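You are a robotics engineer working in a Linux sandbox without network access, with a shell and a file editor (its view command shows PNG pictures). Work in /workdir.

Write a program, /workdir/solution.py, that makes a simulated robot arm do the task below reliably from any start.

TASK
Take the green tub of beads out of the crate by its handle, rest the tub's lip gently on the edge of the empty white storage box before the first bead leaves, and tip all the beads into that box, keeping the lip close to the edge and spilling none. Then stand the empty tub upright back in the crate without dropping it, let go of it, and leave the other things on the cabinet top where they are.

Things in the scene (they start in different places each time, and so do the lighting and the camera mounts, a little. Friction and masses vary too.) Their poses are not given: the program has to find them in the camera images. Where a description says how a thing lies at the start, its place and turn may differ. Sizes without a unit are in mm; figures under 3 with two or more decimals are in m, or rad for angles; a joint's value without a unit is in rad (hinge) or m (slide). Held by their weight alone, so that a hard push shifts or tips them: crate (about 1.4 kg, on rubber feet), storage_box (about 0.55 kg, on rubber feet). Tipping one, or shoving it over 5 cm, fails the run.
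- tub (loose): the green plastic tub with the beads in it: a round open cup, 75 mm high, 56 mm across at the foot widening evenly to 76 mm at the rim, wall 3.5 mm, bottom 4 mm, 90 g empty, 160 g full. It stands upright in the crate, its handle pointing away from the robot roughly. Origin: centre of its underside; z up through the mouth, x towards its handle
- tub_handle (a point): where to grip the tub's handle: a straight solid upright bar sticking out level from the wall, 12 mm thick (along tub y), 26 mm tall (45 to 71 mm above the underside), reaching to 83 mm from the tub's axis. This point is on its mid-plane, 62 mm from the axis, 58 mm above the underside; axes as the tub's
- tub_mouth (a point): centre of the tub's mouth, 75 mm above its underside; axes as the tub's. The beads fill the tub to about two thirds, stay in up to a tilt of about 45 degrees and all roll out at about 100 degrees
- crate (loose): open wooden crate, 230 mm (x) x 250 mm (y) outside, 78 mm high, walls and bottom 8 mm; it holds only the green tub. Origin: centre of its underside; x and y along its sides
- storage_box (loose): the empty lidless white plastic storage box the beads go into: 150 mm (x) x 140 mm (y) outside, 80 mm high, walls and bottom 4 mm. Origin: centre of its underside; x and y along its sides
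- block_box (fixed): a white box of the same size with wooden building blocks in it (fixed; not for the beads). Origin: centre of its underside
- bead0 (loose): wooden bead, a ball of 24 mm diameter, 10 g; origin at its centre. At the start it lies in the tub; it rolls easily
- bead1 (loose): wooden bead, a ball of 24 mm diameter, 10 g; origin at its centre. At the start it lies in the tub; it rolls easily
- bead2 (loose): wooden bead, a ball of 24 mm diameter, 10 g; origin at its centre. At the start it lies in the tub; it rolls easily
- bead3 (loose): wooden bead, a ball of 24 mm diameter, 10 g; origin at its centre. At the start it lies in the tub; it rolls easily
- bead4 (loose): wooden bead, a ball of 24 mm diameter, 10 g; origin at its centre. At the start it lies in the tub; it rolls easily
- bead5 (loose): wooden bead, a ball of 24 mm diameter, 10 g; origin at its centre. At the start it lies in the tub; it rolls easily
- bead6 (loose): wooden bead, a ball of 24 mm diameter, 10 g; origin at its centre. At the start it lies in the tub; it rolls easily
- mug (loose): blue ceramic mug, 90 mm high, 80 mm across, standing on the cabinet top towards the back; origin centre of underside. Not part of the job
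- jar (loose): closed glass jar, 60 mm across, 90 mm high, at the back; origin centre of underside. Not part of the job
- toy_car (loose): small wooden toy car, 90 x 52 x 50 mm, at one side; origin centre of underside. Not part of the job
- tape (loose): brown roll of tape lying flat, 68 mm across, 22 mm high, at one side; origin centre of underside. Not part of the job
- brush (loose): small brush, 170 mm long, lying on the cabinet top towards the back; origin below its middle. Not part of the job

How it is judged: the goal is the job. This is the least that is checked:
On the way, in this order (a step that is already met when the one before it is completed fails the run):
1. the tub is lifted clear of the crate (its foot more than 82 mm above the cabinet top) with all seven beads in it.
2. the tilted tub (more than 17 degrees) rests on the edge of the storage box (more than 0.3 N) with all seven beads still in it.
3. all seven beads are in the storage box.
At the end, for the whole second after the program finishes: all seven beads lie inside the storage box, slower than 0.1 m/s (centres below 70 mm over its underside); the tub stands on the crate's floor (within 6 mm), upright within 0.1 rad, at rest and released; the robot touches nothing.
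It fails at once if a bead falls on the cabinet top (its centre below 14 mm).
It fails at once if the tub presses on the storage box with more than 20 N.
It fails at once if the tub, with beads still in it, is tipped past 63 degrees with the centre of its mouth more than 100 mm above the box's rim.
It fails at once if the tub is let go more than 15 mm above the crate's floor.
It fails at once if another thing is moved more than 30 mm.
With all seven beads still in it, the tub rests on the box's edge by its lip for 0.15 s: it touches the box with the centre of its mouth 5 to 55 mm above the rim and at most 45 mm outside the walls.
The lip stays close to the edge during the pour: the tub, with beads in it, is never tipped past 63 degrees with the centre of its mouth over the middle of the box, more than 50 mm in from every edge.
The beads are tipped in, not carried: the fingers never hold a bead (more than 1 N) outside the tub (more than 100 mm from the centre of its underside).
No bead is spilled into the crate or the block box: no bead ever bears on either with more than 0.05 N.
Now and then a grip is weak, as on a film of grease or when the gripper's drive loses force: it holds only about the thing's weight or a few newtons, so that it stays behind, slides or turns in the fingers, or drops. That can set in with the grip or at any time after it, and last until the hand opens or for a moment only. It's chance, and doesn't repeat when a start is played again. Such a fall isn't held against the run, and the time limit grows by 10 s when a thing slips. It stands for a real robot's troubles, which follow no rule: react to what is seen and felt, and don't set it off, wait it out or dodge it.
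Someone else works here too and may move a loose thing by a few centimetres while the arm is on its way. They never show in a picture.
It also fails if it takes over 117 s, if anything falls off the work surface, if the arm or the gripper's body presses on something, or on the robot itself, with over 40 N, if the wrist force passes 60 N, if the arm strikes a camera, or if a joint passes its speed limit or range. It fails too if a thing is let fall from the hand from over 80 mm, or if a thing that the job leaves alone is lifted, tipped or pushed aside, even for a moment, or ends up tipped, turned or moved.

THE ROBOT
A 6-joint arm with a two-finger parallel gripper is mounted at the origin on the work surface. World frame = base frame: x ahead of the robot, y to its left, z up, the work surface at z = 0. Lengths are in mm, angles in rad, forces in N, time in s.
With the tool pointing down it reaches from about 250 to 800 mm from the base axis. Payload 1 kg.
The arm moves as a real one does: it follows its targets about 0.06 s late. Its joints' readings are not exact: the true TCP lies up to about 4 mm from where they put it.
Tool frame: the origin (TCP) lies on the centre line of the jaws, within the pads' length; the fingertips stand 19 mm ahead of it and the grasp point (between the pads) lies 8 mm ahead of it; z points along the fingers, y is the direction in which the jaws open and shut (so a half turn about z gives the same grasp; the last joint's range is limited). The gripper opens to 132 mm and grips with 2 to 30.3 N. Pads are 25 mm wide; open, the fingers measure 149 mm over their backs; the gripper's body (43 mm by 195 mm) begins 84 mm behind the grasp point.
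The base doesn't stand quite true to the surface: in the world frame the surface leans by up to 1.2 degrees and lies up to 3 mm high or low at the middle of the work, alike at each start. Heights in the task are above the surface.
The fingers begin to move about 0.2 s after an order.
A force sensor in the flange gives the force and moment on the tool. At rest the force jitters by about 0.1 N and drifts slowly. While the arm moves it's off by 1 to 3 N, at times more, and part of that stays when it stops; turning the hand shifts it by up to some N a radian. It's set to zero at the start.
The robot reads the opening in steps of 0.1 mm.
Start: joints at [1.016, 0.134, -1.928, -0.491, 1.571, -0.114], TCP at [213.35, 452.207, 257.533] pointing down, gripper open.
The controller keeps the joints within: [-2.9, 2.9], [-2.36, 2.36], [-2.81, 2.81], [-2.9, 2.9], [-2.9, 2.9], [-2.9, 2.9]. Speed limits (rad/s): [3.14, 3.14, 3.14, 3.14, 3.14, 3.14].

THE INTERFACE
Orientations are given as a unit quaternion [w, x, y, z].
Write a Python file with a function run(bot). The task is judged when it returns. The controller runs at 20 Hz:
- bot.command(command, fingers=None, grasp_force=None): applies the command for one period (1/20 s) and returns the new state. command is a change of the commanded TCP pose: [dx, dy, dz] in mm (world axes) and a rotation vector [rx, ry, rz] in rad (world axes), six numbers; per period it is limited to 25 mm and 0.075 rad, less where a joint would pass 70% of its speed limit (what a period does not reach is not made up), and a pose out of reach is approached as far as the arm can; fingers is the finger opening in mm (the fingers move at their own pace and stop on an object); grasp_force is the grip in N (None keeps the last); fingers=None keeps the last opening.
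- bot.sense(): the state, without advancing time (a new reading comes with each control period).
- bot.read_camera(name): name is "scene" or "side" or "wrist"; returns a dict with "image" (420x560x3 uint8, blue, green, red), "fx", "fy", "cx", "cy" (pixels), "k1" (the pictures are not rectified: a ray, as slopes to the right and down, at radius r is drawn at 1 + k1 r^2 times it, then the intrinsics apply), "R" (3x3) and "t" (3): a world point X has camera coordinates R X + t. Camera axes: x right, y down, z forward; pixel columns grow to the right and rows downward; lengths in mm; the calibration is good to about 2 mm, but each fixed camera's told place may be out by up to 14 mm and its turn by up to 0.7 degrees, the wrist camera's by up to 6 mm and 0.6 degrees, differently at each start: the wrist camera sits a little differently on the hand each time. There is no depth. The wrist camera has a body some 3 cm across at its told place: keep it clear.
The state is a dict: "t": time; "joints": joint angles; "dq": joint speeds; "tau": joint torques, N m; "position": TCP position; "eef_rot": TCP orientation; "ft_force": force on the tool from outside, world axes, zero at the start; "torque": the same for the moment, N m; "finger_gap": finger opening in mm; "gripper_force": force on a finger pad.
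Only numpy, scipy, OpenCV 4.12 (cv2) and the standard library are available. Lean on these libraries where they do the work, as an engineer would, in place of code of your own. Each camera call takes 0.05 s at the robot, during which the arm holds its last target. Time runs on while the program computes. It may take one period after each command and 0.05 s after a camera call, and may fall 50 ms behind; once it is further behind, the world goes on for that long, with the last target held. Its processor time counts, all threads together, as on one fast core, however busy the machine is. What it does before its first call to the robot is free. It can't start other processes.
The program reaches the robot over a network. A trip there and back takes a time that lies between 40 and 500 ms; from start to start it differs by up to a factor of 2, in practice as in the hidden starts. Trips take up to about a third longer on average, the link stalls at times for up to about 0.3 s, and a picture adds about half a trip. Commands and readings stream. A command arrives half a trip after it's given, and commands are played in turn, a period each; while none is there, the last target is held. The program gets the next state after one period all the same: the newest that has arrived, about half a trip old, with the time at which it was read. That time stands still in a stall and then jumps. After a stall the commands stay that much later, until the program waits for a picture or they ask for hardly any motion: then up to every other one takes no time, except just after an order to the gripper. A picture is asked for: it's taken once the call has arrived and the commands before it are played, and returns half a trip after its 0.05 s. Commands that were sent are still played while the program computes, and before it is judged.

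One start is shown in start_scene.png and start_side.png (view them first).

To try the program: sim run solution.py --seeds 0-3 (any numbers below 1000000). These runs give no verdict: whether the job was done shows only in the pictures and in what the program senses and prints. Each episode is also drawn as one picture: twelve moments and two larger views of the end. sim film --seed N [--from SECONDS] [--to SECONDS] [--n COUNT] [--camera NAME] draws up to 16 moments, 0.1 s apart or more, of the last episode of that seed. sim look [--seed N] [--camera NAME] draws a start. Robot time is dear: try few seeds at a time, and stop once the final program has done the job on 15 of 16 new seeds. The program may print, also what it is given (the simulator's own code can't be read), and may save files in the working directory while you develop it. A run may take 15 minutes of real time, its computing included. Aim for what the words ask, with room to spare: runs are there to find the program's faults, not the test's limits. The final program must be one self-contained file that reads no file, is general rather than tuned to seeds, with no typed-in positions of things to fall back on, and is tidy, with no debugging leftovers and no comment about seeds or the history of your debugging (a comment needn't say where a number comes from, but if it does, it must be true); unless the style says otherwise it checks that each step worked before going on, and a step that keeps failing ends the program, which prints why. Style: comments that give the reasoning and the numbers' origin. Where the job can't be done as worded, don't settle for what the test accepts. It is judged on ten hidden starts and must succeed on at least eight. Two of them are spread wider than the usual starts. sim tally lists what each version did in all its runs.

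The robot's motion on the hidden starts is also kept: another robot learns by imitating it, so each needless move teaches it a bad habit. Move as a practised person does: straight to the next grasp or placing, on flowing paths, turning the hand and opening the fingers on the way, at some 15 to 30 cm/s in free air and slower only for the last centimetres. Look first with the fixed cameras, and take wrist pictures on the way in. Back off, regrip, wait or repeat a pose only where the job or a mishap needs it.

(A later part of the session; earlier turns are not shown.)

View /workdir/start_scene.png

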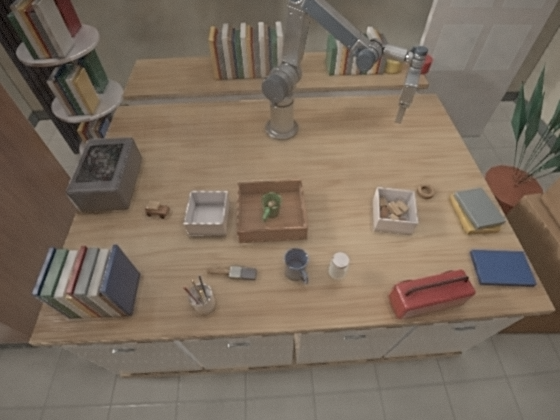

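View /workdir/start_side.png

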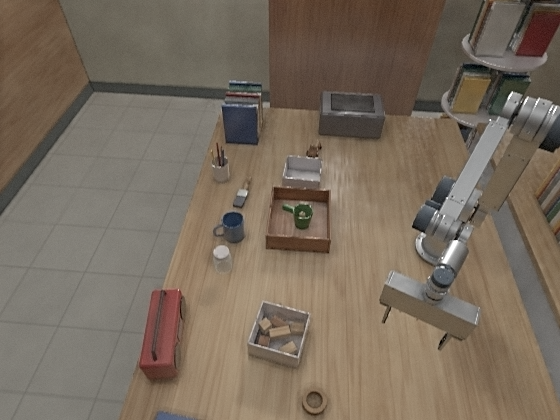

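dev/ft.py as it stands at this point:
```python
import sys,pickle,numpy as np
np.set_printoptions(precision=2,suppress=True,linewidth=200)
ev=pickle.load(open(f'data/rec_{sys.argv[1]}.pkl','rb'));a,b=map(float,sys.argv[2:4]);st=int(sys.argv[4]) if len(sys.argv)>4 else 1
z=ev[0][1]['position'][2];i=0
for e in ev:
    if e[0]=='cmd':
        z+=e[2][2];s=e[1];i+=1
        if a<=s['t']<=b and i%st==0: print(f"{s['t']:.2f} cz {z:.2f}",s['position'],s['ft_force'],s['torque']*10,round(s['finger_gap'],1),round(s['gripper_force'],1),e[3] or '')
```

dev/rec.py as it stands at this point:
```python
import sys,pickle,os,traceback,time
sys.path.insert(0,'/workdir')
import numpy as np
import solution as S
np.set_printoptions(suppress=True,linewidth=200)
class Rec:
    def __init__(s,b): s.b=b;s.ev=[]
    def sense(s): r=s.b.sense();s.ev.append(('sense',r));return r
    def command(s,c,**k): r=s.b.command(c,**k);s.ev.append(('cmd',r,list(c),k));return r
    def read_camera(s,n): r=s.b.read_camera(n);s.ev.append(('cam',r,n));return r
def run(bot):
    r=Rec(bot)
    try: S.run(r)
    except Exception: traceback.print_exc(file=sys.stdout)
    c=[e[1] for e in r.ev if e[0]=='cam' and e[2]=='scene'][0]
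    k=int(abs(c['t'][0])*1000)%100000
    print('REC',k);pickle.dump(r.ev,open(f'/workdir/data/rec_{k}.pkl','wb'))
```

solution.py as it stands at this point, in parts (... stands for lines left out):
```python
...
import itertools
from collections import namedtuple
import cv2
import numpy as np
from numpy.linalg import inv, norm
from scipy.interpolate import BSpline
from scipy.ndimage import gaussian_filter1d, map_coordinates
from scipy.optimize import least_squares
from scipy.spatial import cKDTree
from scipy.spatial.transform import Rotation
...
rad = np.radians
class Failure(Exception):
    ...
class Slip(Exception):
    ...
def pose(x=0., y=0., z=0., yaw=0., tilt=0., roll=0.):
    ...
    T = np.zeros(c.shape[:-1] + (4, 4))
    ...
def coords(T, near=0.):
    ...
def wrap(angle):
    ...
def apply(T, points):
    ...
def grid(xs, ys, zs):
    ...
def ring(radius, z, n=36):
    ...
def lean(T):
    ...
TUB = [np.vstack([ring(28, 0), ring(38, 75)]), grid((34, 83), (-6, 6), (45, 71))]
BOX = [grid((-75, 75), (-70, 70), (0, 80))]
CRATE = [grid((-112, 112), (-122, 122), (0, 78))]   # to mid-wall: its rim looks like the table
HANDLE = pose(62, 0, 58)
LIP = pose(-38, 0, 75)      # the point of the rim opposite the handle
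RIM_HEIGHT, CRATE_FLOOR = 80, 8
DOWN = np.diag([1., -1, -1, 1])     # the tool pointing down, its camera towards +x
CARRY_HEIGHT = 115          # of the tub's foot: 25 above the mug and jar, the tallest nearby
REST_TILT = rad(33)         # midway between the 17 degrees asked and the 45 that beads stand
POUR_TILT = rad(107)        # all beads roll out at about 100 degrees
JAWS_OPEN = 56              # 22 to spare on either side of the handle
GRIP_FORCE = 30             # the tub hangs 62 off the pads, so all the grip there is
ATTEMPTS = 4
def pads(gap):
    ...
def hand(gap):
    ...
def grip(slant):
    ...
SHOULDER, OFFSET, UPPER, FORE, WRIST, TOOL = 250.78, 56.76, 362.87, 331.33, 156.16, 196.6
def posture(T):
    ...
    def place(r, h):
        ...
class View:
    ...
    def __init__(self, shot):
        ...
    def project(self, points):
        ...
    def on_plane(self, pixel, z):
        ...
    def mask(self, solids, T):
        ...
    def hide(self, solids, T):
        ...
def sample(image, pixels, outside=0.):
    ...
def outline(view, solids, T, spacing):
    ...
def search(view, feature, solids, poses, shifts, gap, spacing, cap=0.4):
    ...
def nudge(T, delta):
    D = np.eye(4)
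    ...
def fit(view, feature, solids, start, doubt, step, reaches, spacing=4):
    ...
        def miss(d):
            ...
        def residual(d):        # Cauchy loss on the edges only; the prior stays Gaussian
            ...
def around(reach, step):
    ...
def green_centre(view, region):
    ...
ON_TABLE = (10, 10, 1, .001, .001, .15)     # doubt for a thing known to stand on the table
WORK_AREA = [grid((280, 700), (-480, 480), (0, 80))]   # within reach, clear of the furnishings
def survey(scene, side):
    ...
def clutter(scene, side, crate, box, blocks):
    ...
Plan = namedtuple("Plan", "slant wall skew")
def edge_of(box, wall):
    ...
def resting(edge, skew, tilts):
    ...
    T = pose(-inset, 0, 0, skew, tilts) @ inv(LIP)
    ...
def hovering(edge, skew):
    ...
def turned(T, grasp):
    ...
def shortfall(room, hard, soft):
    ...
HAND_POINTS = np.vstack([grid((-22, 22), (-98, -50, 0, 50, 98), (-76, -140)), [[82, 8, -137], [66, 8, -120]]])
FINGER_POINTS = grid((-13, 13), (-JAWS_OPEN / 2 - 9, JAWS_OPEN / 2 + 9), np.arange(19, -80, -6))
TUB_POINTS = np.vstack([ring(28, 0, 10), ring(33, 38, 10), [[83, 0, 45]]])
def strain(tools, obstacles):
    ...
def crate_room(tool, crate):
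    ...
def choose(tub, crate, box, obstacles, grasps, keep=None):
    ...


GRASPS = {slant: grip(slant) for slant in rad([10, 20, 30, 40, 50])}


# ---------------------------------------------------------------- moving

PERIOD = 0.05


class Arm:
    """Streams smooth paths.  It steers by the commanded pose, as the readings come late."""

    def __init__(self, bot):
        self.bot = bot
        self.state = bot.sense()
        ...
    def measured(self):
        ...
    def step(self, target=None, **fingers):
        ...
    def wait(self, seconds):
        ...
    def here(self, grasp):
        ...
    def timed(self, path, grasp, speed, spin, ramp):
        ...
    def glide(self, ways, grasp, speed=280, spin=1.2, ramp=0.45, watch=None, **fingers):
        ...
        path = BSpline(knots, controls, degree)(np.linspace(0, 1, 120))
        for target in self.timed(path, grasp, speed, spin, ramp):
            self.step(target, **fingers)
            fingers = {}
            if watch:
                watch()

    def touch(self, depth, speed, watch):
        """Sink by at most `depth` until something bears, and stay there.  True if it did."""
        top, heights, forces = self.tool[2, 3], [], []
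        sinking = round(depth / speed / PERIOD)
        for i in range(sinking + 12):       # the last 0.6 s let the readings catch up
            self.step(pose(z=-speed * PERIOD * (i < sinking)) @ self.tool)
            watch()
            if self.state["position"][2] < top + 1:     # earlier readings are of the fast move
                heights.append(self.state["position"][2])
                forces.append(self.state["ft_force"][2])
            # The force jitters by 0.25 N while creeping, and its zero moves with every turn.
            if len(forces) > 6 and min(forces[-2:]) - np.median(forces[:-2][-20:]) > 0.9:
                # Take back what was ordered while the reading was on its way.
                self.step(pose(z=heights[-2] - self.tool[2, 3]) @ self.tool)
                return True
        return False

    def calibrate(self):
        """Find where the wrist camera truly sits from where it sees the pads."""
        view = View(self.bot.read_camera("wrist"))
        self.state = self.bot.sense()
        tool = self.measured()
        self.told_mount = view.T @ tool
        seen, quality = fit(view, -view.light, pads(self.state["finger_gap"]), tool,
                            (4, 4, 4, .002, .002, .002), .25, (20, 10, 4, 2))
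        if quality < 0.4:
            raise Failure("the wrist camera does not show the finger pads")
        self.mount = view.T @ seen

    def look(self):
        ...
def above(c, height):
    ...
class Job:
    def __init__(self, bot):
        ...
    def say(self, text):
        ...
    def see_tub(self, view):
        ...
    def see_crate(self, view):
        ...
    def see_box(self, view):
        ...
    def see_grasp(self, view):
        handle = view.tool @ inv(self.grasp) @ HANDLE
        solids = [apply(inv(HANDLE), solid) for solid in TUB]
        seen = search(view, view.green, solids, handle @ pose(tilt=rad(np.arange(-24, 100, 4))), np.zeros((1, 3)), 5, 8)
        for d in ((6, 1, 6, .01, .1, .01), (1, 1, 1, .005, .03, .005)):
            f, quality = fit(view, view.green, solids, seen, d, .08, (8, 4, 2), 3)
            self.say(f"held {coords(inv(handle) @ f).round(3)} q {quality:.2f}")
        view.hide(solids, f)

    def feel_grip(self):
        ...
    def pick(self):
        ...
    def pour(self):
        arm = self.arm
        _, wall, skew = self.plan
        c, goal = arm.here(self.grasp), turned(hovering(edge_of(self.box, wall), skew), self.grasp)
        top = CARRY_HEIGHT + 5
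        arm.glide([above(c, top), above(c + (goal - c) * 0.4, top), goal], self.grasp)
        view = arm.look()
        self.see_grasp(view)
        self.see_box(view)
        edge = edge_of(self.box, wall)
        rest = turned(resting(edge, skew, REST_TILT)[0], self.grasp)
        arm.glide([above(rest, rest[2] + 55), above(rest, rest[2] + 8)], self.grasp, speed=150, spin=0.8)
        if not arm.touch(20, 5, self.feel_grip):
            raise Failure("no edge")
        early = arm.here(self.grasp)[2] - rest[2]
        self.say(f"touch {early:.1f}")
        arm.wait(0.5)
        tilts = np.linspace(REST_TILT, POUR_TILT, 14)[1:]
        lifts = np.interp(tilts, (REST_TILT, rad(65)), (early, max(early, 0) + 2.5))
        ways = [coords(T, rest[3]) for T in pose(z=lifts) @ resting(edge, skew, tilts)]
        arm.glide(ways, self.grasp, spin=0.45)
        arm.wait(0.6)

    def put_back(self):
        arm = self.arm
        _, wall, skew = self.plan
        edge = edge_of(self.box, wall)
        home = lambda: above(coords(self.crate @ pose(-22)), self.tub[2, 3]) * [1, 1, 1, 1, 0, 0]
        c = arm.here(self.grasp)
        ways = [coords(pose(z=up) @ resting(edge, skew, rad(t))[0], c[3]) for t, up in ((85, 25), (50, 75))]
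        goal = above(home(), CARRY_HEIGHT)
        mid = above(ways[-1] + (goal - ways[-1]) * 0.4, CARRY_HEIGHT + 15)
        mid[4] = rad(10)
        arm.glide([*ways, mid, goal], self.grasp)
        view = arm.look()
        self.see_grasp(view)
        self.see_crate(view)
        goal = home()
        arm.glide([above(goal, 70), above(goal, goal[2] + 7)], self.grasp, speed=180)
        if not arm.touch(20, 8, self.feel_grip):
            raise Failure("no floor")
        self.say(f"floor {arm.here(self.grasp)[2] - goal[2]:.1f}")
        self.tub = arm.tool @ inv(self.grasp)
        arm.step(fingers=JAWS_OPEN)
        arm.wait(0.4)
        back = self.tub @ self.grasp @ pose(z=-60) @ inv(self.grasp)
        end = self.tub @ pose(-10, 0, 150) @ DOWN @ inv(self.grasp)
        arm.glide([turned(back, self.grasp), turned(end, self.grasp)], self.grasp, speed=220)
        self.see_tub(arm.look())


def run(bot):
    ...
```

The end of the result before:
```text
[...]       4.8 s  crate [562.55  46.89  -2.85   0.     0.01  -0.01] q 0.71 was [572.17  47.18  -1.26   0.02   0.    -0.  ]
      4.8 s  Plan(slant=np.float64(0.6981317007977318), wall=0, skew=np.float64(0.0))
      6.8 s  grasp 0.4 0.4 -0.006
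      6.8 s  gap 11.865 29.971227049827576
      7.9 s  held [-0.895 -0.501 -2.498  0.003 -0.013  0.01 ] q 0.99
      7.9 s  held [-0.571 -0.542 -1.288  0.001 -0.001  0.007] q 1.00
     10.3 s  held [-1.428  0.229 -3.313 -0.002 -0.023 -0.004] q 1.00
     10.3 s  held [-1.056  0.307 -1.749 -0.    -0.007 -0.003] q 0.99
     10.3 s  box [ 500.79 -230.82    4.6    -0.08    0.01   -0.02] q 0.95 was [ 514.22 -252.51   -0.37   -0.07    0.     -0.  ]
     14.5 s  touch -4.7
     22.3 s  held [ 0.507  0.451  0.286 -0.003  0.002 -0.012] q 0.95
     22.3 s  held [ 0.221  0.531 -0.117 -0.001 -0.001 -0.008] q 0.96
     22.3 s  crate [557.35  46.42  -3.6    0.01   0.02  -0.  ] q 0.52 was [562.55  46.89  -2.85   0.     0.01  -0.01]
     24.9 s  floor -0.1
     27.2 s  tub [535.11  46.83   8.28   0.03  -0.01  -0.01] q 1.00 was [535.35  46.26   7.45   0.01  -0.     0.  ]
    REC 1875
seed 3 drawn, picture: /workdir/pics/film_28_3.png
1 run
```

```bash
cd /workdir; python3 dev/replay.py 1875 >/dev/null; python3 dev/ft.py 1875 13.8 15.2; echo; python3 dev/ft.py 1875 15.2 22 3; echo; python3 dev/ft.py 1875 24.3 26 1; sim film --seed 3 --from 13 --to 21 --n 12 --camera side
```

View /workdir/pics/m.png

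View /workdir/pics/film_28_3.png

```text
13.82 cz 143.62 [ 656.79 -240.06  146.66] [ 0.38 -2.45 -1.63] [-0.32 -1.67 -0.08] 11.9 30.0 
13.88 cz 143.37 [ 656.79 -240.05  146.4 ] [ 0.14 -2.23 -2.12] [-0.23 -1.64 -0.17] 11.9 30.0 
13.93 cz 143.12 [ 656.79 -240.05  146.17] [ 0.44 -1.66 -2.09] [-0.2  -1.64 -0.01] 11.9 30.0 
13.97 cz 142.87 [ 656.78 -240.05  145.92] [-0.03 -1.6  -2.11] [-0.24 -1.6  -0.02] 11.9 30.0 
14.03 cz 142.62 [ 656.79 -240.06  145.71] [-0.11 -1.93 -1.63] [-0.24 -1.6  -0.08] 11.9 30.0 
14.06 cz 142.37 [ 656.79 -240.06  145.54] [-0.48 -1.81 -1.47] [-0.22 -1.67  0.01] 11.9 30.0 
14.11 cz 142.12 [ 656.8  -240.06  145.3 ] [ 0.03 -1.47 -2.04] [-0.23 -1.61 -0.1 ] 11.9 30.0 
14.14 cz 141.87 [ 656.8  -240.06  145.13] [-0.05 -1.83 -1.83] [-0.32 -1.65 -0.01] 11.9 30.0 
14.19 cz 141.62 [ 656.79 -240.06  144.86] [ 0.27 -1.65 -1.85] [-0.14 -1.59 -0.01] 11.9 30.0 
14.28 cz 141.37 [ 656.79 -240.06  144.46] [ 0.22 -1.58 -1.96] [-0.18 -1.64 -0.14] 11.9 30.0 
14.30 cz 141.12 [ 656.81 -240.08  144.36] [ 0.56 -1.85 -1.63] [-0.23 -1.73 -0.01] 11.9 30.0 
14.35 cz 140.87 [ 656.89 -240.11  144.22] [ 0.89 -2.27 -1.51] [-0.21 -1.84 -0.14] 11.9 30.0 
14.42 cz 140.62 [ 656.98 -240.14  144.04] [ 0.72 -1.99 -0.82] [-0.18 -1.88 -0.04] 11.9 30.0 
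14.47 cz 140.37 [ 657.05 -240.16  143.92] [ 0.94 -1.87 -0.77] [-0.03 -2.21 -0.04] 11.9 30.0 
14.52 cz 143.13 [ 657.13 -240.2   143.8 ] [ 0.97 -1.96 -0.47] [-0.1  -2.27 -0.26] 11.9 30.0 
14.53 cz 143.13 [ 657.15 -240.19  143.74] [ 0.94 -1.75 -0.48] [-0.21 -2.29 -0.08] 11.9 30.0 
14.56 cz 143.13 [ 657.18 -240.2   143.66] [ 1.27 -1.99 -0.78] [-0.31 -2.37 -0.07] 11.9 30.0 
14.61 cz 143.13 [ 657.27 -240.21  143.55] [ 1.48 -1.77  0.2 ] [-0.14 -2.52 -0.11] 11.9 30.0 
14.72 cz 143.13 [ 657.42 -240.27  143.27] [ 1.55 -1.49  1.19] [-0.13 -3.01 -0.17] 11.9 30.0 
14.77 cz 143.13 [ 657.49 -240.29  143.12] [ 1.72 -1.85  1.4 ] [-0.06 -3.14 -0.22] 11.9 30.0 
14.82 cz 143.13 [ 657.58 -240.32  142.98] [ 2.58 -1.61  2.36] [ 0.02 -3.45 -0.18] 11.9 30.0 
14.86 cz 143.13 [ 657.62 -240.33  142.88] [ 3.01 -2.31  2.67] [ 0.01 -3.8  -0.17] 11.9 30.0 
14.90 cz 143.13 [ 657.66 -240.32  142.82] [ 2.8  -2.06  2.6 ] [-0.05 -4.13 -0.2 ] 11.9 30.0 
14.97 cz 143.13 [ 657.57 -240.21  142.83] [ 5.29 -2.75  3.8 ] [-2.34 -8.61  0.79] 11.9 30.0 
15.03 cz 143.13 [ 657.36 -240.02  142.65] [ 4.42 -3.5   3.41] [-3.05 -6.76  1.21] 11.9 30.0 
15.07 cz 143.14 [ 657.3  -239.98  142.62] [ 4.74 -3.86  3.79] [-3.28 -6.7   1.28] 11.9 30.0 
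15.12 cz 143.28 [ 657.3  -239.98  142.61] [ 4.67 -3.83  3.76] [-3.21 -6.86  1.19] 11.9 30.0 
15.18 cz 143.62 [ 657.31 -239.97  142.61] [ 4.73 -3.59  3.74] [-3.18 -6.78  1.21] 11.9 30.0 

15.28 cz 145.22 [ 657.3  -239.98  142.6 ] [ 4.64 -3.45  3.8 ] [-3.14 -6.76  1.15] 11.9 30.0 
15.43 cz 149.76 [ 657.29 -239.98  142.6 ] [ 4.85 -3.27  3.84] [-3.24 -6.77  1.17] 11.9 30.0 
15.57 cz 155.13 [ 657.41 -239.79  142.58] [ 4.18 -3.66  2.96] [-2.71 -4.86  0.99] 11.9 30.0 
15.72 cz 160.38 [ 656.1  -237.03  144.91] [ 5.29 -4.39  1.4 ] [-4.31 -6.82  1.44] 11.9 30.0 
15.87 cz 165.41 [ 652.97 -235.2   147.99] [ 2.55 -2.83 -0.19] [-1.23 -2.54  0.3 ] 11.9 30.0 
16.02 cz 170.16 [ 648.34 -234.64  153.37] [ 3.18 -4.08 -0.81] [-2.33 -6.13  0.48] 11.9 30.0 
16.15 cz 174.60 [ 644.03 -234.14  157.81] [ 3.23 -2.49 -0.4 ] [-1.6  -4.96  0.12] 11.9 30.0 
16.31 cz 178.67 [ 638.55 -233.5   162.78] [ 3.13 -2.63  0.29] [-0.75 -3.47 -0.14] 11.9 30.0 
16.48 cz 182.17 [ 632.3 -232.9  167.6] [ 1.88 -2.35 -0.81] [-0.43 -1.65  0.02] 11.9 30.0 
16.61 cz 184.96 [ 626.99 -232.46  171.09] [ 1.36 -1.96 -0.06] [-0.2   0.08 -0.26] 11.9 30.0 
16.75 cz 187.01 [ 621.13 -231.96  174.5 ] [ 1.41 -2.74 -1.71] [-0.08  1.84 -0.27] 11.9 30.0 
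16.93 cz 188.56 [ 613.65 -231.38  178.13] [ 0.34 -0.29 -1.23] [ 0.14  3.45 -0.23] 11.9 30.0 
17.07 cz 189.70 [ 607.27 -230.92  181.82] [ 0.57 -1.31 -1.22] [ 0.1   4.26 -0.34] 11.9 30.0 
17.23 cz 190.46 [ 601.22 -230.68  187.51] [ 1.21 -2.21 -1.71] [ 0.23  4.49 -0.24] 11.9 30.0 
17.35 cz 190.86 [ 595.74 -230.26  188.88] [ 0.74 -2.4  -1.32] [ 0.41  5.17 -0.39] 11.9 30.0 
17.51 cz 190.85 [ 588.68 -229.79  190.01] [ 0.63 -2.31 -2.38] [ 0.34  5.68 -0.47] 11.9 30.0 
17.68 cz 190.35 [ 581.15 -229.28  190.85] [ 0.8  -3.02 -0.64] [ 0.32  6.28 -0.4 ] 11.9 30.0 
17.80 cz 189.35 [ 575.44 -228.92  191.25] [ 0.68 -1.62  0.08] [ 0.48  6.37 -0.39] 11.9 30.0 
17.98 cz 187.82 [ 567.38 -228.41  191.34] [ 0.79 -1.76 -0.93] [ 0.54  6.9  -0.38] 11.9 30.0 
18.07 cz 186.29 [ 562.76 -228.12  191.11] [-0.13 -1.41 -0.42] [ 0.6   6.68 -0.5 ] 11.9 30.0 
18.27 cz 185.60 [ 553.39 -227.5   189.82] [ 0.34 -1.32  0.11] [ 0.48  6.5  -0.44] 11.9 30.0 
18.42 cz 185.54 [ 545.64 -226.23  186.68] [-1.41 -1.62  0.22] [ 0.59  7.08 -0.41] 11.9 30.0 
18.52 cz 185.54 [ 541.39 -226.13  184.68] [ 0.86 -1.27  0.68] [ 0.66  7.34 -0.35] 11.9 30.0 
18.73 cz 185.54 [ 538.66 -227.09  184.39] [ 0.07 -1.12 -0.62] [ 0.6   7.28 -0.39] 11.9 30.0 
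18.88 cz 185.54 [ 538.82 -228.66  185.8 ] [-0.47 -1.18 -0.19] [ 0.61  7.14 -0.25] 11.9 30.0 
19.02 cz 185.57 [ 538.76 -229.61  186.31] [-0.13 -1.86 -0.05] [ 0.66  7.21 -0.5 ] 11.9 30.0 
19.17 cz 187.88 [ 538.73 -230.09  186.57] [-0.32 -1.72 -0.32] [ 0.62  7.21 -0.38] 11.9 30.0 
19.30 cz 195.31 [ 538.73 -230.28  186.71] [-0.66 -1.5   0.01] [ 0.6   7.12 -0.43] 11.9 30.0 
19.46 cz 204.95 [ 538.8  -230.36  186.48] [-1.11 -1.3   0.32] [ 0.62  6.65 -0.16] 11.9 30.0 
19.61 cz 213.74 [ 542.27 -234.79  185.94] [-1.23 -1.16 -0.1 ] [ 0.69  7.55 -0.41] 11.9 30.0 
19.76 cz 221.68 [ 551.8  -236.02  194.29] [ 0.31 -2.69  0.14] [ 0.76  6.8  -0.4 ] 11.9 30.0 
19.92 cz 228.84 [ 563.18 -235.39  204.1 ] [-3.05 -2.69 -0.32] [ 0.59  6.54 -0.23] 11.9 30.0 
20.06 cz 234.96 [ 575.13 -236.13  212.67] [-0.8  -1.16 -1.06] [ 0.38  5.44 -0.22] 11.9 30.0 
20.22 cz 238.50 [ 586.99 -237.23  219.62] [-0.87 -1.1  -2.67] [ 0.43  5.48 -0.34] 11.9 30.0 
20.35 cz 238.78 [ 598.37 -238.19  225.89] [-0.85 -1.09 -1.82] [ 0.22  3.84 -0.26] 11.9 30.0 
20.50 cz 235.42 [ 611.09 -238.73  232.46] [-1.05 -2.31  0.62] [ 0.03  2.96 -0.36] 11.9 30.0 
20.68 cz 228.25 [ 624.71 -233.2   240.92] [-1.09 -3.6  -0.58] [-0.19  1.65 -0.24] 11.9 30.0 
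20.78 cz 217.46 [ 632.17 -225.5   241.42] [-0.82 -3.54 -1.2 ] [-0.19  0.95 -0.24] 11.9 30.0 
20.97 cz 207.27 [ 642.57 -205.22  237.01] [ 0.81 -2.04 -1.69] [-0.57 -0.7  -0.1 ] 11.9 30.0 
21.12 cz 198.50 [ 648.75 -180.12  228.85] [ 1.25 -2.09 -1.02] [-0.83 -2.15  0.03] 11.9 30.0 
21.27 cz 190.76 [ 649.92 -143.4   217.47] [ 1.53 -1.84 -2.06] [-0.58 -3.46  0.03] 11.9 30.0 
21.40 cz 184.00 [ 645.67 -109.37  208.09] [-0.93 -0.36  0.21] [-0.32 -4.05  0.02] 11.9 30.0 
21.57 cz 179.76 [636.36 -62.87 198.09] [-0.77 -1.25 -1.54] [-0.43 -4.57  0.08] 11.9 30.0 
21.68 cz 178.59 [629.63 -34.14 192.62] [ 0.31 -2.24 -0.34] [-0.42 -4.94  0.16] 11.9 30.0 

24.31 cz 71.35 [603.29  46.6   75.77] [-0.18 -1.76 -2.34] [-0.11 -5.4   0.19] 11.9 30.0 
24.36 cz 70.95 [603.29  46.59  75.33] [-0.17 -1.74 -2.23] [-0.05 -5.39  0.13] 11.9 30.0 
24.39 cz 70.55 [603.3   46.59  75.06] [ 0.18 -1.31 -2.01] [-0.13 -5.4   0.1 ] 11.9 30.0 
24.43 cz 70.15 [603.3   46.59  74.71] [-0.52 -1.81 -1.64] [-0.12 -5.41  0.19] 11.9 30.0 
24.52 cz 69.75 [603.29  46.59  74.03] [ 0.26 -1.78 -1.6 ] [-0.16 -5.33  0.13] 11.9 30.0 
24.56 cz 69.35 [603.3   46.59  73.68] [ 0.16 -1.45 -1.77] [-0.04 -5.37  0.15] 11.9 30.0 
24.61 cz 68.95 [603.29  46.57  73.29] [ 0.16 -1.48 -1.7 ] [-0.26 -5.5   0.06] 11.9 30.0 
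24.64 cz 68.55 [603.29  46.59  73.01] [ 0.15 -2.09 -1.71] [-0.25 -5.43  0.18] 11.9 30.0 
24.69 cz 68.15 [603.28  46.57  72.6 ] [ 0.31 -1.77 -1.68] [-0.14 -5.39  0.18] 11.9 30.0 
24.76 cz 67.75 [603.28  46.58  72.06] [-0.04 -2.19 -1.28] [-0.24 -4.73  0.08] 11.9 30.0 
24.80 cz 67.35 [603.35  46.59  71.93] [ 0.13 -1.57  1.43] [-0.07  0.1  -0.46] 11.9 30.0 
24.85 cz 66.95 [603.4   46.59  71.89] [-0.45 -1.37  2.4 ] [-0.23  2.49 -0.64] 11.9 30.0 
24.91 cz 71.02 [603.47  46.61  71.8 ] [-0.73 -1.14  4.36] [-0.17  6.95 -1.1 ] 11.9 30.0 
24.96 cz 71.02 [603.55  46.61  71.72] [-1.43 -1.08  6.98] [-0.22 11.41 -1.51] 11.9 30.0 {'fingers': 56}
25.01 cz 71.02 [603.61  46.61  71.66] [-1.72 -0.59  8.63] [-0.12 14.43 -1.72] 11.9 30.0 
25.07 cz 71.02 [603.71  46.62  71.57] [-1.68 -0.41  8.78] [ 0.34 15.38 -1.85] 11.9 30.0 
25.12 cz 71.02 [603.89  46.62  71.41] [-1.54  0.05  9.27] [ 0.49 16.22 -2.22] 11.9 30.0 
25.16 cz 71.02 [604.07  46.63  71.26] [-1.34 -0.19  9.97] [ 0.57 16.72 -2.12] 11.9 30.0 
25.20 cz 71.02 [604.25  46.62  71.12] [-1.42 -0.16 11.04] [ 0.37 17.13 -2.  ] 11.9 30.0 
25.23 cz 71.02 [604.35  46.61  71.02] [-0.44 -0.47 10.75] [ 0.42 17.08 -1.91] 11.9 30.0 
25.32 cz 71.02 [604.38  46.62  70.97] [ 1.35 -0.24 10.69] [ 0.97 11.45 -1.97] 11.9 30.0 
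25.37 cz 71.02 [604.34  46.63  71.  ] [ 2.77 -0.17 10.99] [ 1.16  9.58 -1.97] 11.9 30.0 
25.42 cz 71.08 [604.35  46.62  71.  ] [ 2.55 -0.29 10.47] [ 1.19  9.7  -2.05] 11.9 30.0 
25.44 cz 71.64 [604.35  46.62  71.  ] [ 2.5  -0.02 10.51] [ 1.16  9.66 -2.09] 11.9 30.0 
25.48 cz 73.15 [604.35  46.62  71.  ] [ 2.51 -0.32 10.75] [ 1.09  9.68 -1.98] 11.9 30.0 
25.56 cz 76.05 [603.68  46.57  70.57] [ 0.75 -1.5  -0.23] [-0.21 -3.53  0.14] 21.6 0.0 
25.61 cz 80.72 [603.45  46.57  70.5 ] [-0.13 -1.66 -0.98] [-0.19 -3.61 -0.02] 32.3 0.0 
25.66 cz 87.48 [603.28  46.57  70.4 ] [ 0.16 -1.41 -1.39] [-0.13 -3.87  0.1 ] 44.0 0.0 
25.68 cz 96.27 [603.26  46.56  70.53] [ 0.03 -2.1  -0.82] [-0.19 -3.65  0.1 ] 48.9 0.0 
25.73 cz 106.17 [603.11  46.57  70.44] [-0.36 -1.65 -1.5 ] [-0.1  -3.87  0.09] 53.0 0.0 
25.82 cz 114.57 [602.95  46.56  70.48] [ 0.3  -1.81 -1.38] [-0.2  -3.8   0.14] 55.5 0.0 
25.84 cz 121.41 [602.85  46.57  70.5 ] [ 0.52 -1.73 -1.39] [-0.12 -3.77  0.1 ] 55.8 0.0 
25.88 cz 127.33 [602.36  46.57  70.51] [ 0.14 -1.88 -0.59] [-0.02 -3.82  0.07] 55.9 0.0 
25.97 cz 132.57 [602.87  46.58  73.29] [ 0.34 -2.02 -4.01] [-0.11 -3.88  0.14] 56.0 0.0 
picture: /workdir/pics/part_0_3.png
```

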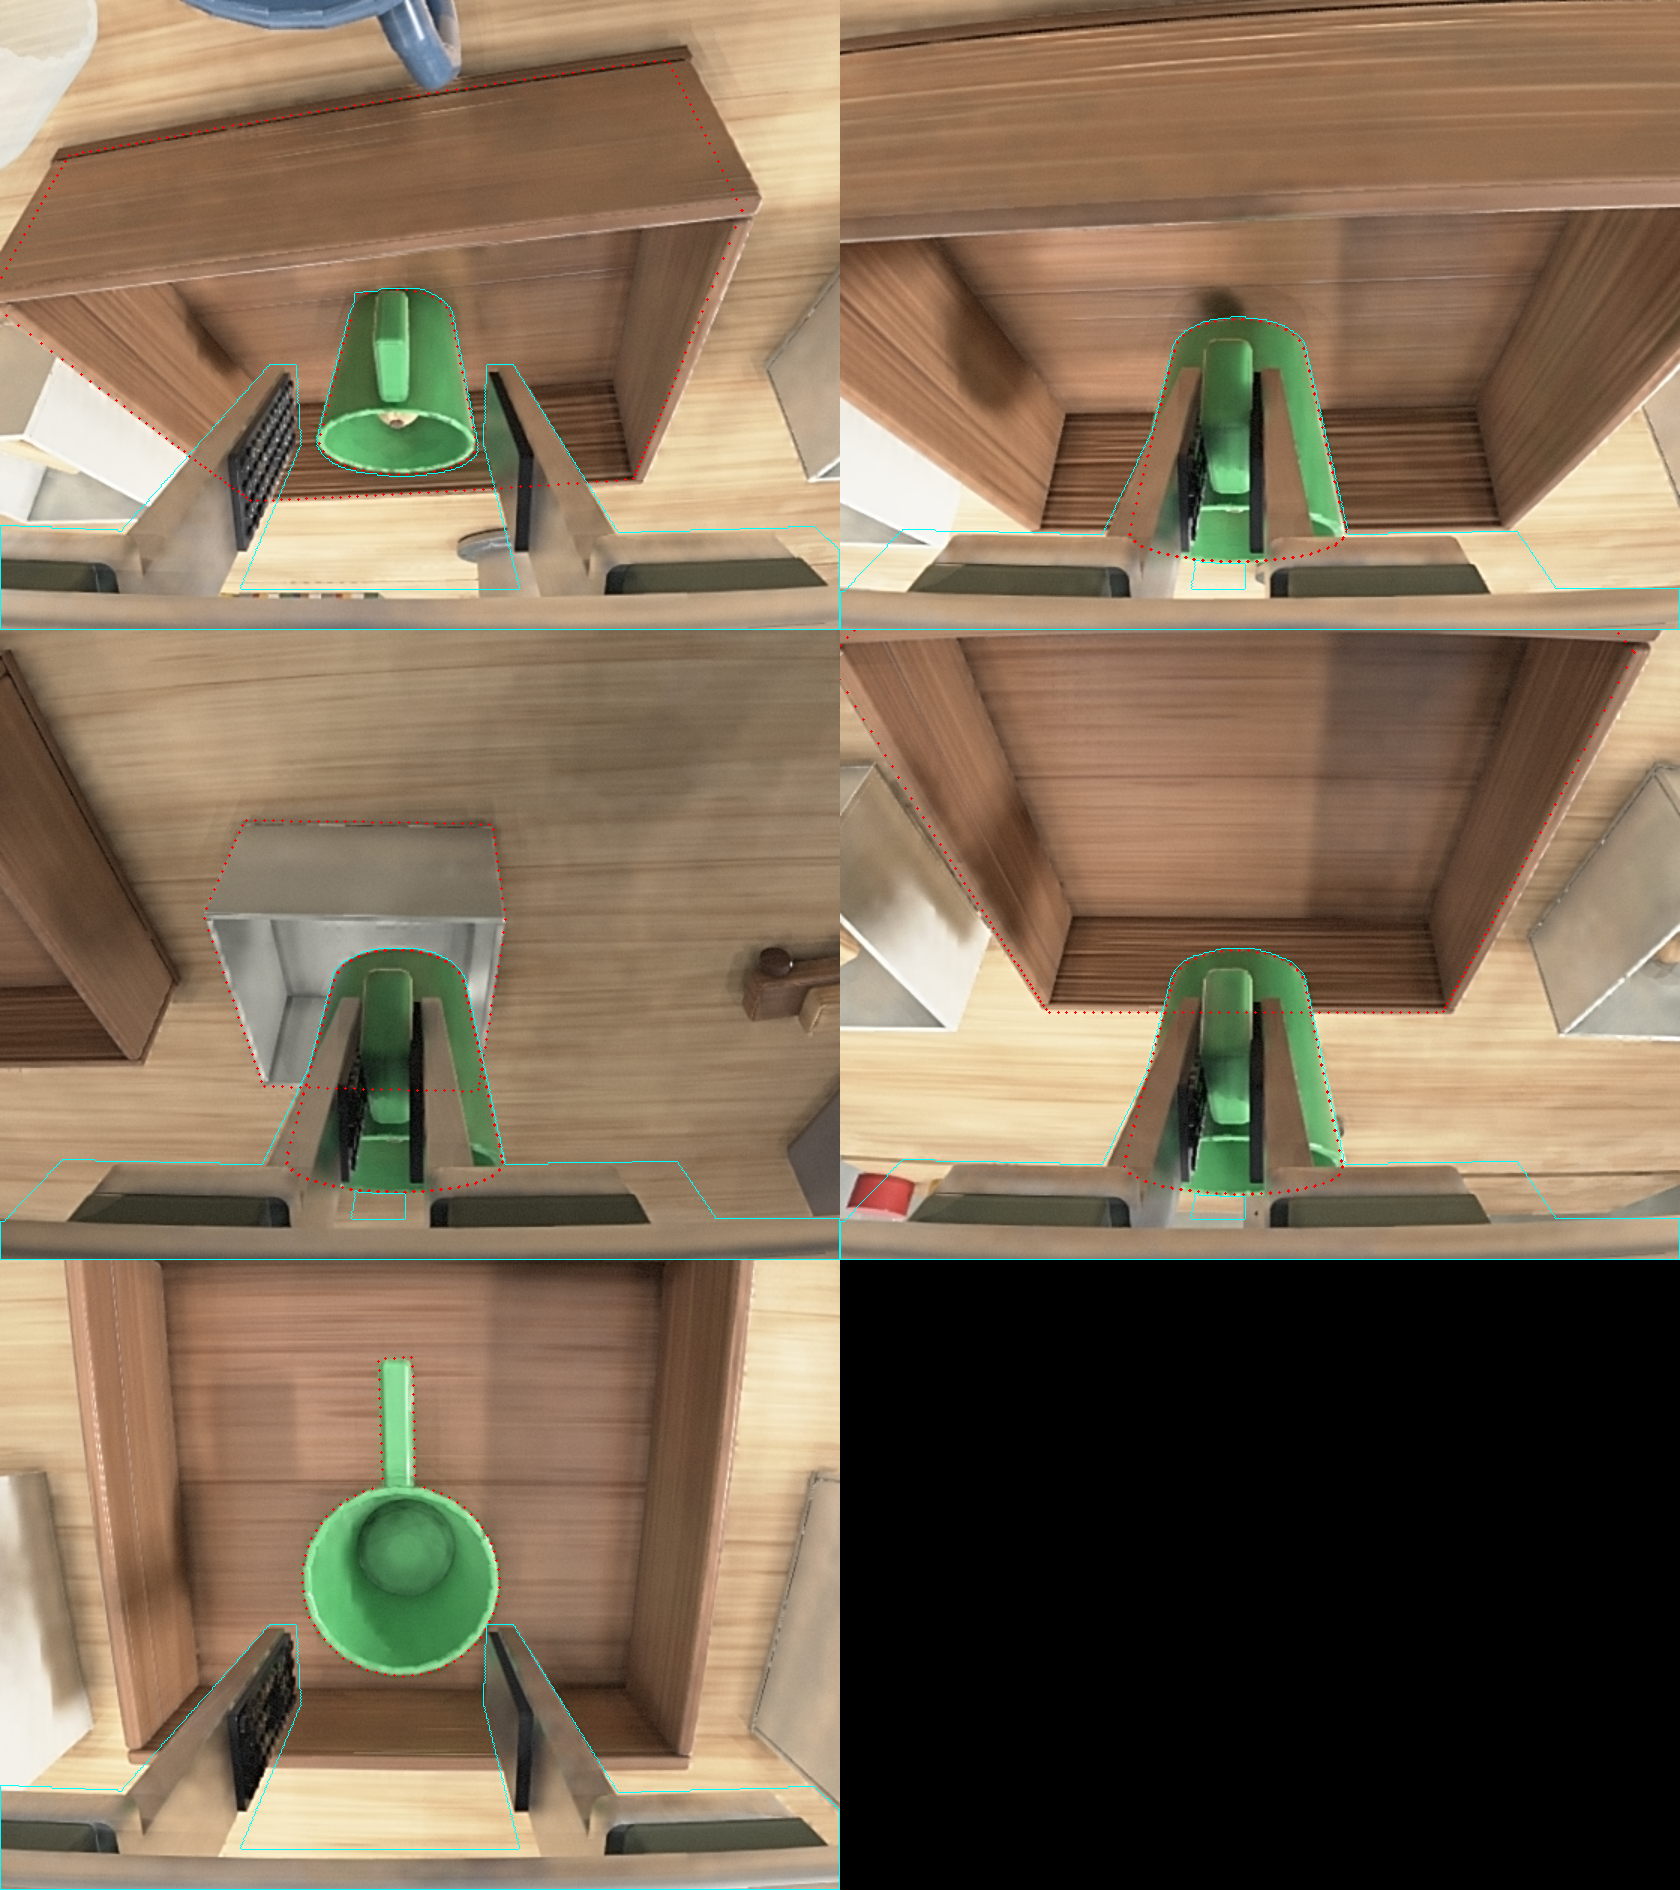

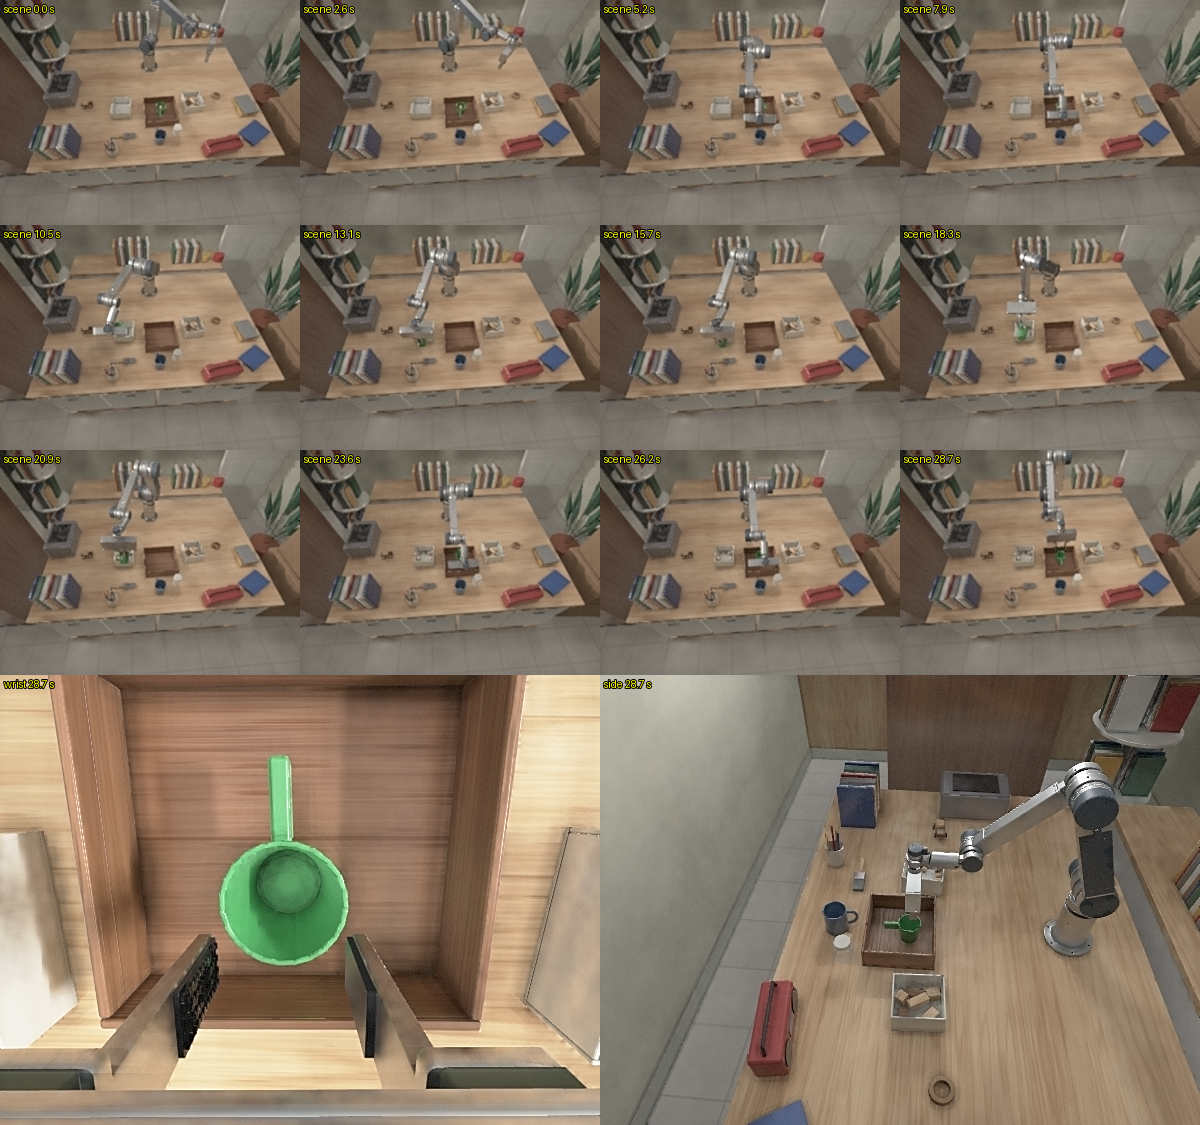

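```bash
cd /workdir; python3 - <<'E'
s=open('solution.py').read()
a=s.index("    def touch(");b=s.index("    def calibrate")
s=s[:a]+'''    def touch(self, depth, watch):
        """Creep down by at most `depth` until something bears; return the tool's height at
        first contact, or None.  Readings are up to 0.6 s old and the arm is some 3 N/mm
        stiff, so at 3 mm/s the force stays at a few newtons."""
        top, readings, late = self.tool[2, 3], [], 0
        while late < LAG / PERIOD:
            late += self.tool[2, 3] < top - depth
            self.step(pose(z=0 if late else -3 * PERIOD) @ self.tool)
            watch()
            if self.state["position"][2] < top + 1:     # earlier ones are of the fast move
                readings.append((self.state["position"][2], self.state["ft_force"][2]))
            if len(readings) < 8:
                continue
            # The zero moves with every turn of the hand, and the jitter is 0.25 N in creeping.
            heights, forces = np.transpose(readings)
            zero = np.median(forces[:-3][-20:])
            if forces[-2:].min() > zero + 0.8:
                onset, forces = heights[-3], []
                self.step(pose(z=onset + 0.3 - self.tool[2, 3]) @ self.tool)
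                for _ in range(round(LAG / PERIOD)):
                    self.step()
                    watch()
                    forces.append(self.state["ft_force"][2])
                # The steps that were still on their way make a true contact grow.
                print("   peak", round(max(forces) - zero, 1), "end", round(forces[-1] - zero, 1))
                if np.sort(forces)[-3] > zero + 1.3:
                    return onset
                readings = readings[-6:]
        return None

'''+s[b:]
s=s.replace("PERIOD = 0.05\n","PERIOD = 0.05\nLAG = 0.6                   # from an order to the reading that shows it, on a slow link\n")
s=s.replace('''        if not arm.touch(20, 5, self.feel_grip):
            raise Failure("no edge")
        early = arm.here(self.grasp)[2] - rest[2]
''','''        onset = arm.touch(16, self.feel_grip)
        if onset is None:
            raise Failure("no edge")
        early = onset - (pose(*rest) @ self.grasp)[2, 3]
''').replace("        arm.wait(0.5)\n","").replace("rest[2] + 8)]","rest[2] + 5)]").replace("goal[2] + 7)]","goal[2] + 4)]").replace("if not arm.touch(20, 8, self.feel_grip):","if arm.touch(20, self.feel_grip) is None:")
s=s.replace("for d in ((6, 1, 6, .01, .1, .01), (1, 1, 1, .005, .03, .005)):","for d in ((1.5, 1, 1.5, .005, .03, .005),):")
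open('solution.py','w').write(s)
E
sim run dev/rec.py --seeds 9-13
```

```text
seed 9: ran (18.94 s, 0.21 s of it while the program computed)
  peaks (forces smoothed over 0.04 s; joint_speed as a share of its limit): {'wrist_N': 2.53, 'joint_speed': 0.46}; upsets: ['storage_box was moved 22 mm at 3.4 s']
  printed:
      4.9 s  tub [ 436.68 -267.43   12.37    0.19    0.01   -0.03] q 1.00 was [ 422.75 -254.73    8.      0.17   -0.      0.  ]
      4.9 s  crate [ 451.37 -275.66    2.61    0.05    0.01   -0.01] q 0.84 was [ 449.4  -258.34   -0.72    0.06    0.     -0.  ]
      4.9 s  Plan(slant=np.float64(0.6981317007977318), wall=3, skew=np.float64(-0.22689280275926285))
      6.6 s  grasp 0.9 -0.4 -0.007
      6.6 s  gap 11.865 29.95274394750595
      7.5 s  held [ 2.971  0.431 -7.688 -0.001  0.127  0.001] q 0.90
     10.2 s  held [-1.3   -2.876 -0.322  0.003  1.172 -0.004] q 0.18
     10.2 s  box [445.98  47.84  -1.63   0.08   0.    -0.02] q 1.02 was [456.37  69.99  -0.01   0.09   0.    -0.  ]
    Stopped: no edge
    REC 31055
seed 10: ran (27.52 s, 0.25 s of it while the program computed)
  peaks (forces smoothed over 0.04 s; joint_speed as a share of its limit): {'wrist_N': 6.45, 'joint_speed': 0.58}
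  printed:
      5.5 s  tub [ 462.25 -292.05   12.37   -0.17   -0.     -0.01] q 0.80 was [ 457.09 -278.24    8.     -0.35   -0.      0.  ]
      5.5 s  crate [ 482.45 -302.72    4.54   -0.09    0.01   -0.01] q 0.90 was [ 484.49 -282.7    -0.52   -0.08    0.      0.  ]
      5.5 s  Plan(slant=np.float64(0.8726646259971648), wall=0, skew=np.float64(-0.4537856055185257))
      7.3 s  grasp -15.3 -2.3 0.013
      7.3 s  gap 11.865 30.40920630478695
      8.1 s  held [-6.893 -0.113 -1.232 -0.001 -0.015 -0.003] q 0.92
     10.3 s  held [-8.487  0.361 -1.812  0.001 -0.019 -0.006] q 1.01
     10.3 s  box [438.57  16.09  -0.94   0.06   0.01  -0.01] q 0.99 was [441.49  32.55   0.18   0.07   0.    -0.  ]
       peak 5.5 end 1.5
     13.1 s  touch 5.0
     20.4 s  held [-9.022  0.606 -1.726  0.001 -0.021 -0.006] q 0.96
     20.4 s  crate [ 483.95 -300.89    4.67   -0.1     0.02   -0.01] q 0.76 was [ 482.45 -302.72    4.54   -0.09    0.01   -0.01]
       peak 6.9 end 6.5
     23.9 s  floor 0.6
     26.1 s  tub [ 457.77 -296.66   12.43   -0.1    -0.      0.01] q 0.99 was [ 462.07 -298.63   12.95   -0.1     0.      0.  ]
    REC 40609
seed 11: ran (31.92 s, 0.23 s of it while the program computed)
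  peaks (forces smoothed over 0.04 s; joint_speed as a share of its limit): {'wrist_N': 7.32, 'joint_speed': 0.56}
  printed:
      3.6 s  tub [428.42 357.16   0.55   0.07   0.01  -0.01] q 0.96 was [418.33 346.82   8.     0.    -0.     0.  ]
      3.6 s  crate [459.86 362.03  -6.53  -0.1    0.01  -0.01] q 0.86 was [450.5  366.72  -0.82  -0.11   0.     0.  ]
      3.6 s  Plan(slant=np.float64(0.6981317007977318), wall=0, skew=np.float64(0.0))
      5.4 s  grasp 0.3 -0.4 -0.012
      5.4 s  gap 11.865 29.89851415157318
      6.3 s  held [-0.405 -1.004 -1.042  0.002 -0.002 -0.001] q 0.92
     10.0 s  held [-1.22   0.123 -2.185 -0.    -0.015 -0.004] q 0.80
     10.0 s  box [ 475.   -336.01    5.95   -0.07    0.01   -0.02] q 0.97 was [ 460.69 -347.75    0.03   -0.04   -0.     -0.  ]
       peak 4.3 end 4.2
     16.4 s  touch -6.2
     24.7 s  held [-0.424 -0.107 -0.465  0.     0.002 -0.005] q 0.83
     24.7 s  crate [464.87 361.65  -5.81  -0.1    0.01  -0.01] q 0.90 was [459.86 362.03  -6.53  -0.1    0.01  -0.01]
       peak 8.1 end 8.1
     28.3 s  floor 0.7
     30.4 s  tub [444.37 364.02   0.73  -0.06  -0.     0.  ] q 0.99 was [442.98 363.78   1.24  -0.1   -0.     0.  ]
    REC 11085
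seed 12: ran (20.17 s, 0.19 s of it while the program computed)
  peaks (forces smoothed over 0.04 s; joint_speed as a share of its limit): {'wrist_N': 2.89, 'joint_speed': 0.32}
  printed:
      5.8 s  tub [ 378.82 -331.69    9.56   -0.15    0.     -0.02] q 0.88 was [ 386.24 -330.86    8.      0.     -0.      0.  ]
      5.8 s  crate [ 412.05 -336.13    2.52   -0.08   -0.      0.  ] q 0.77 was [ 428.66 -324.95   -0.44   -0.06    0.     -0.  ]
      5.8 s  Plan(slant=np.float64(0.6981317007977318), wall=1, skew=np.float64(0.0))
      7.7 s  grasp 0.1 0.8 0.001
      7.7 s  gap 11.865 29.849921464920044
      8.7 s  held [ 4.355 -0.887  2.317  0.002 -0.005 -0.005] q 0.88
     11.3 s  held [ 3.868  1.338 -1.464 -0.002 -0.056 -0.008] q 0.97
     11.3 s  box [ 518.51 -116.54    2.9    -0.09    0.01   -0.02] q 0.99 was [ 526.72 -113.84    0.03   -0.09    0.      0.  ]
    Stopped: no edge
    REC 23128
seed 13: ran (29.52 s, 0.26 s of it while the program computed)
  peaks (forces smoothed over 0.04 s; joint_speed as a share of its limit): {'wrist_N': 6.23, 'joint_speed': 0.56}; upsets: ['storage_box was moved 32 mm at 2.5 s']
  printed:
      4.7 s  tub [ 461.09 -172.66   10.51   -0.18   -0.     -0.02] q 0.73 was [ 451.9  -165.93    8.      0.     -0.      0.  ]
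      4.7 s  crate [ 487.57 -178.86    2.14   -0.05    0.01   -0.02] q 0.93 was [ 484.8  -170.84   -0.95   -0.07    0.     -0.  ]
      4.7 s  Plan(slant=np.float64(0.8726646259971648), wall=0, skew=np.float64(-0.22689280275926285))
      6.5 s  grasp -0.6 0.6 0.003
      6.5 s  gap 11.865 29.9833944439888
      7.4 s  held [ 0.31  -0.599  3.938 -0.     0.049 -0.004] q 0.80
      9.6 s  held [-4.215 -0.328 -1.318  0.001 -0.002 -0.013] q 1.01
      9.6 s  box [411.47 109.73  -2.99  -0.1    0.01  -0.02] q 0.96 was [429.14 141.59   0.08  -0.09   0.    -0.  ]
       peak 4.0 end 4.0
     14.7 s  touch -2.0
     22.1 s  held [-3.245 -0.562 -0.456  0.001  0.001  0.002] q 0.95
     22.1 s  crate [ 489.54 -178.29    1.73   -0.05    0.01   -0.02] q 0.97 was [ 487.57 -178.86    2.14   -0.05    0.01   -0.02]
       peak 7.2 end 7.0
     25.7 s  floor 0.4
     28.0 s  tub [ 468.15 -177.71   10.4    -0.05   -0.01   -0.01] q 0.99 was [ 467.57 -177.15   10.95   -0.05   -0.      0.  ]
    REC 25849
seed 9 drawn, picture: /workdir/pics/film_33_9.png
seed 10 drawn, picture: /workdir/pics/film_33_10.png
seed 11 drawn, picture: /workdir/pics/film_33_11.png
seed 12 drawn, picture: /workdir/pics/film_33_12.png
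seed 13 drawn, picture: /workdir/pics/film_33_13.png
5 run
```

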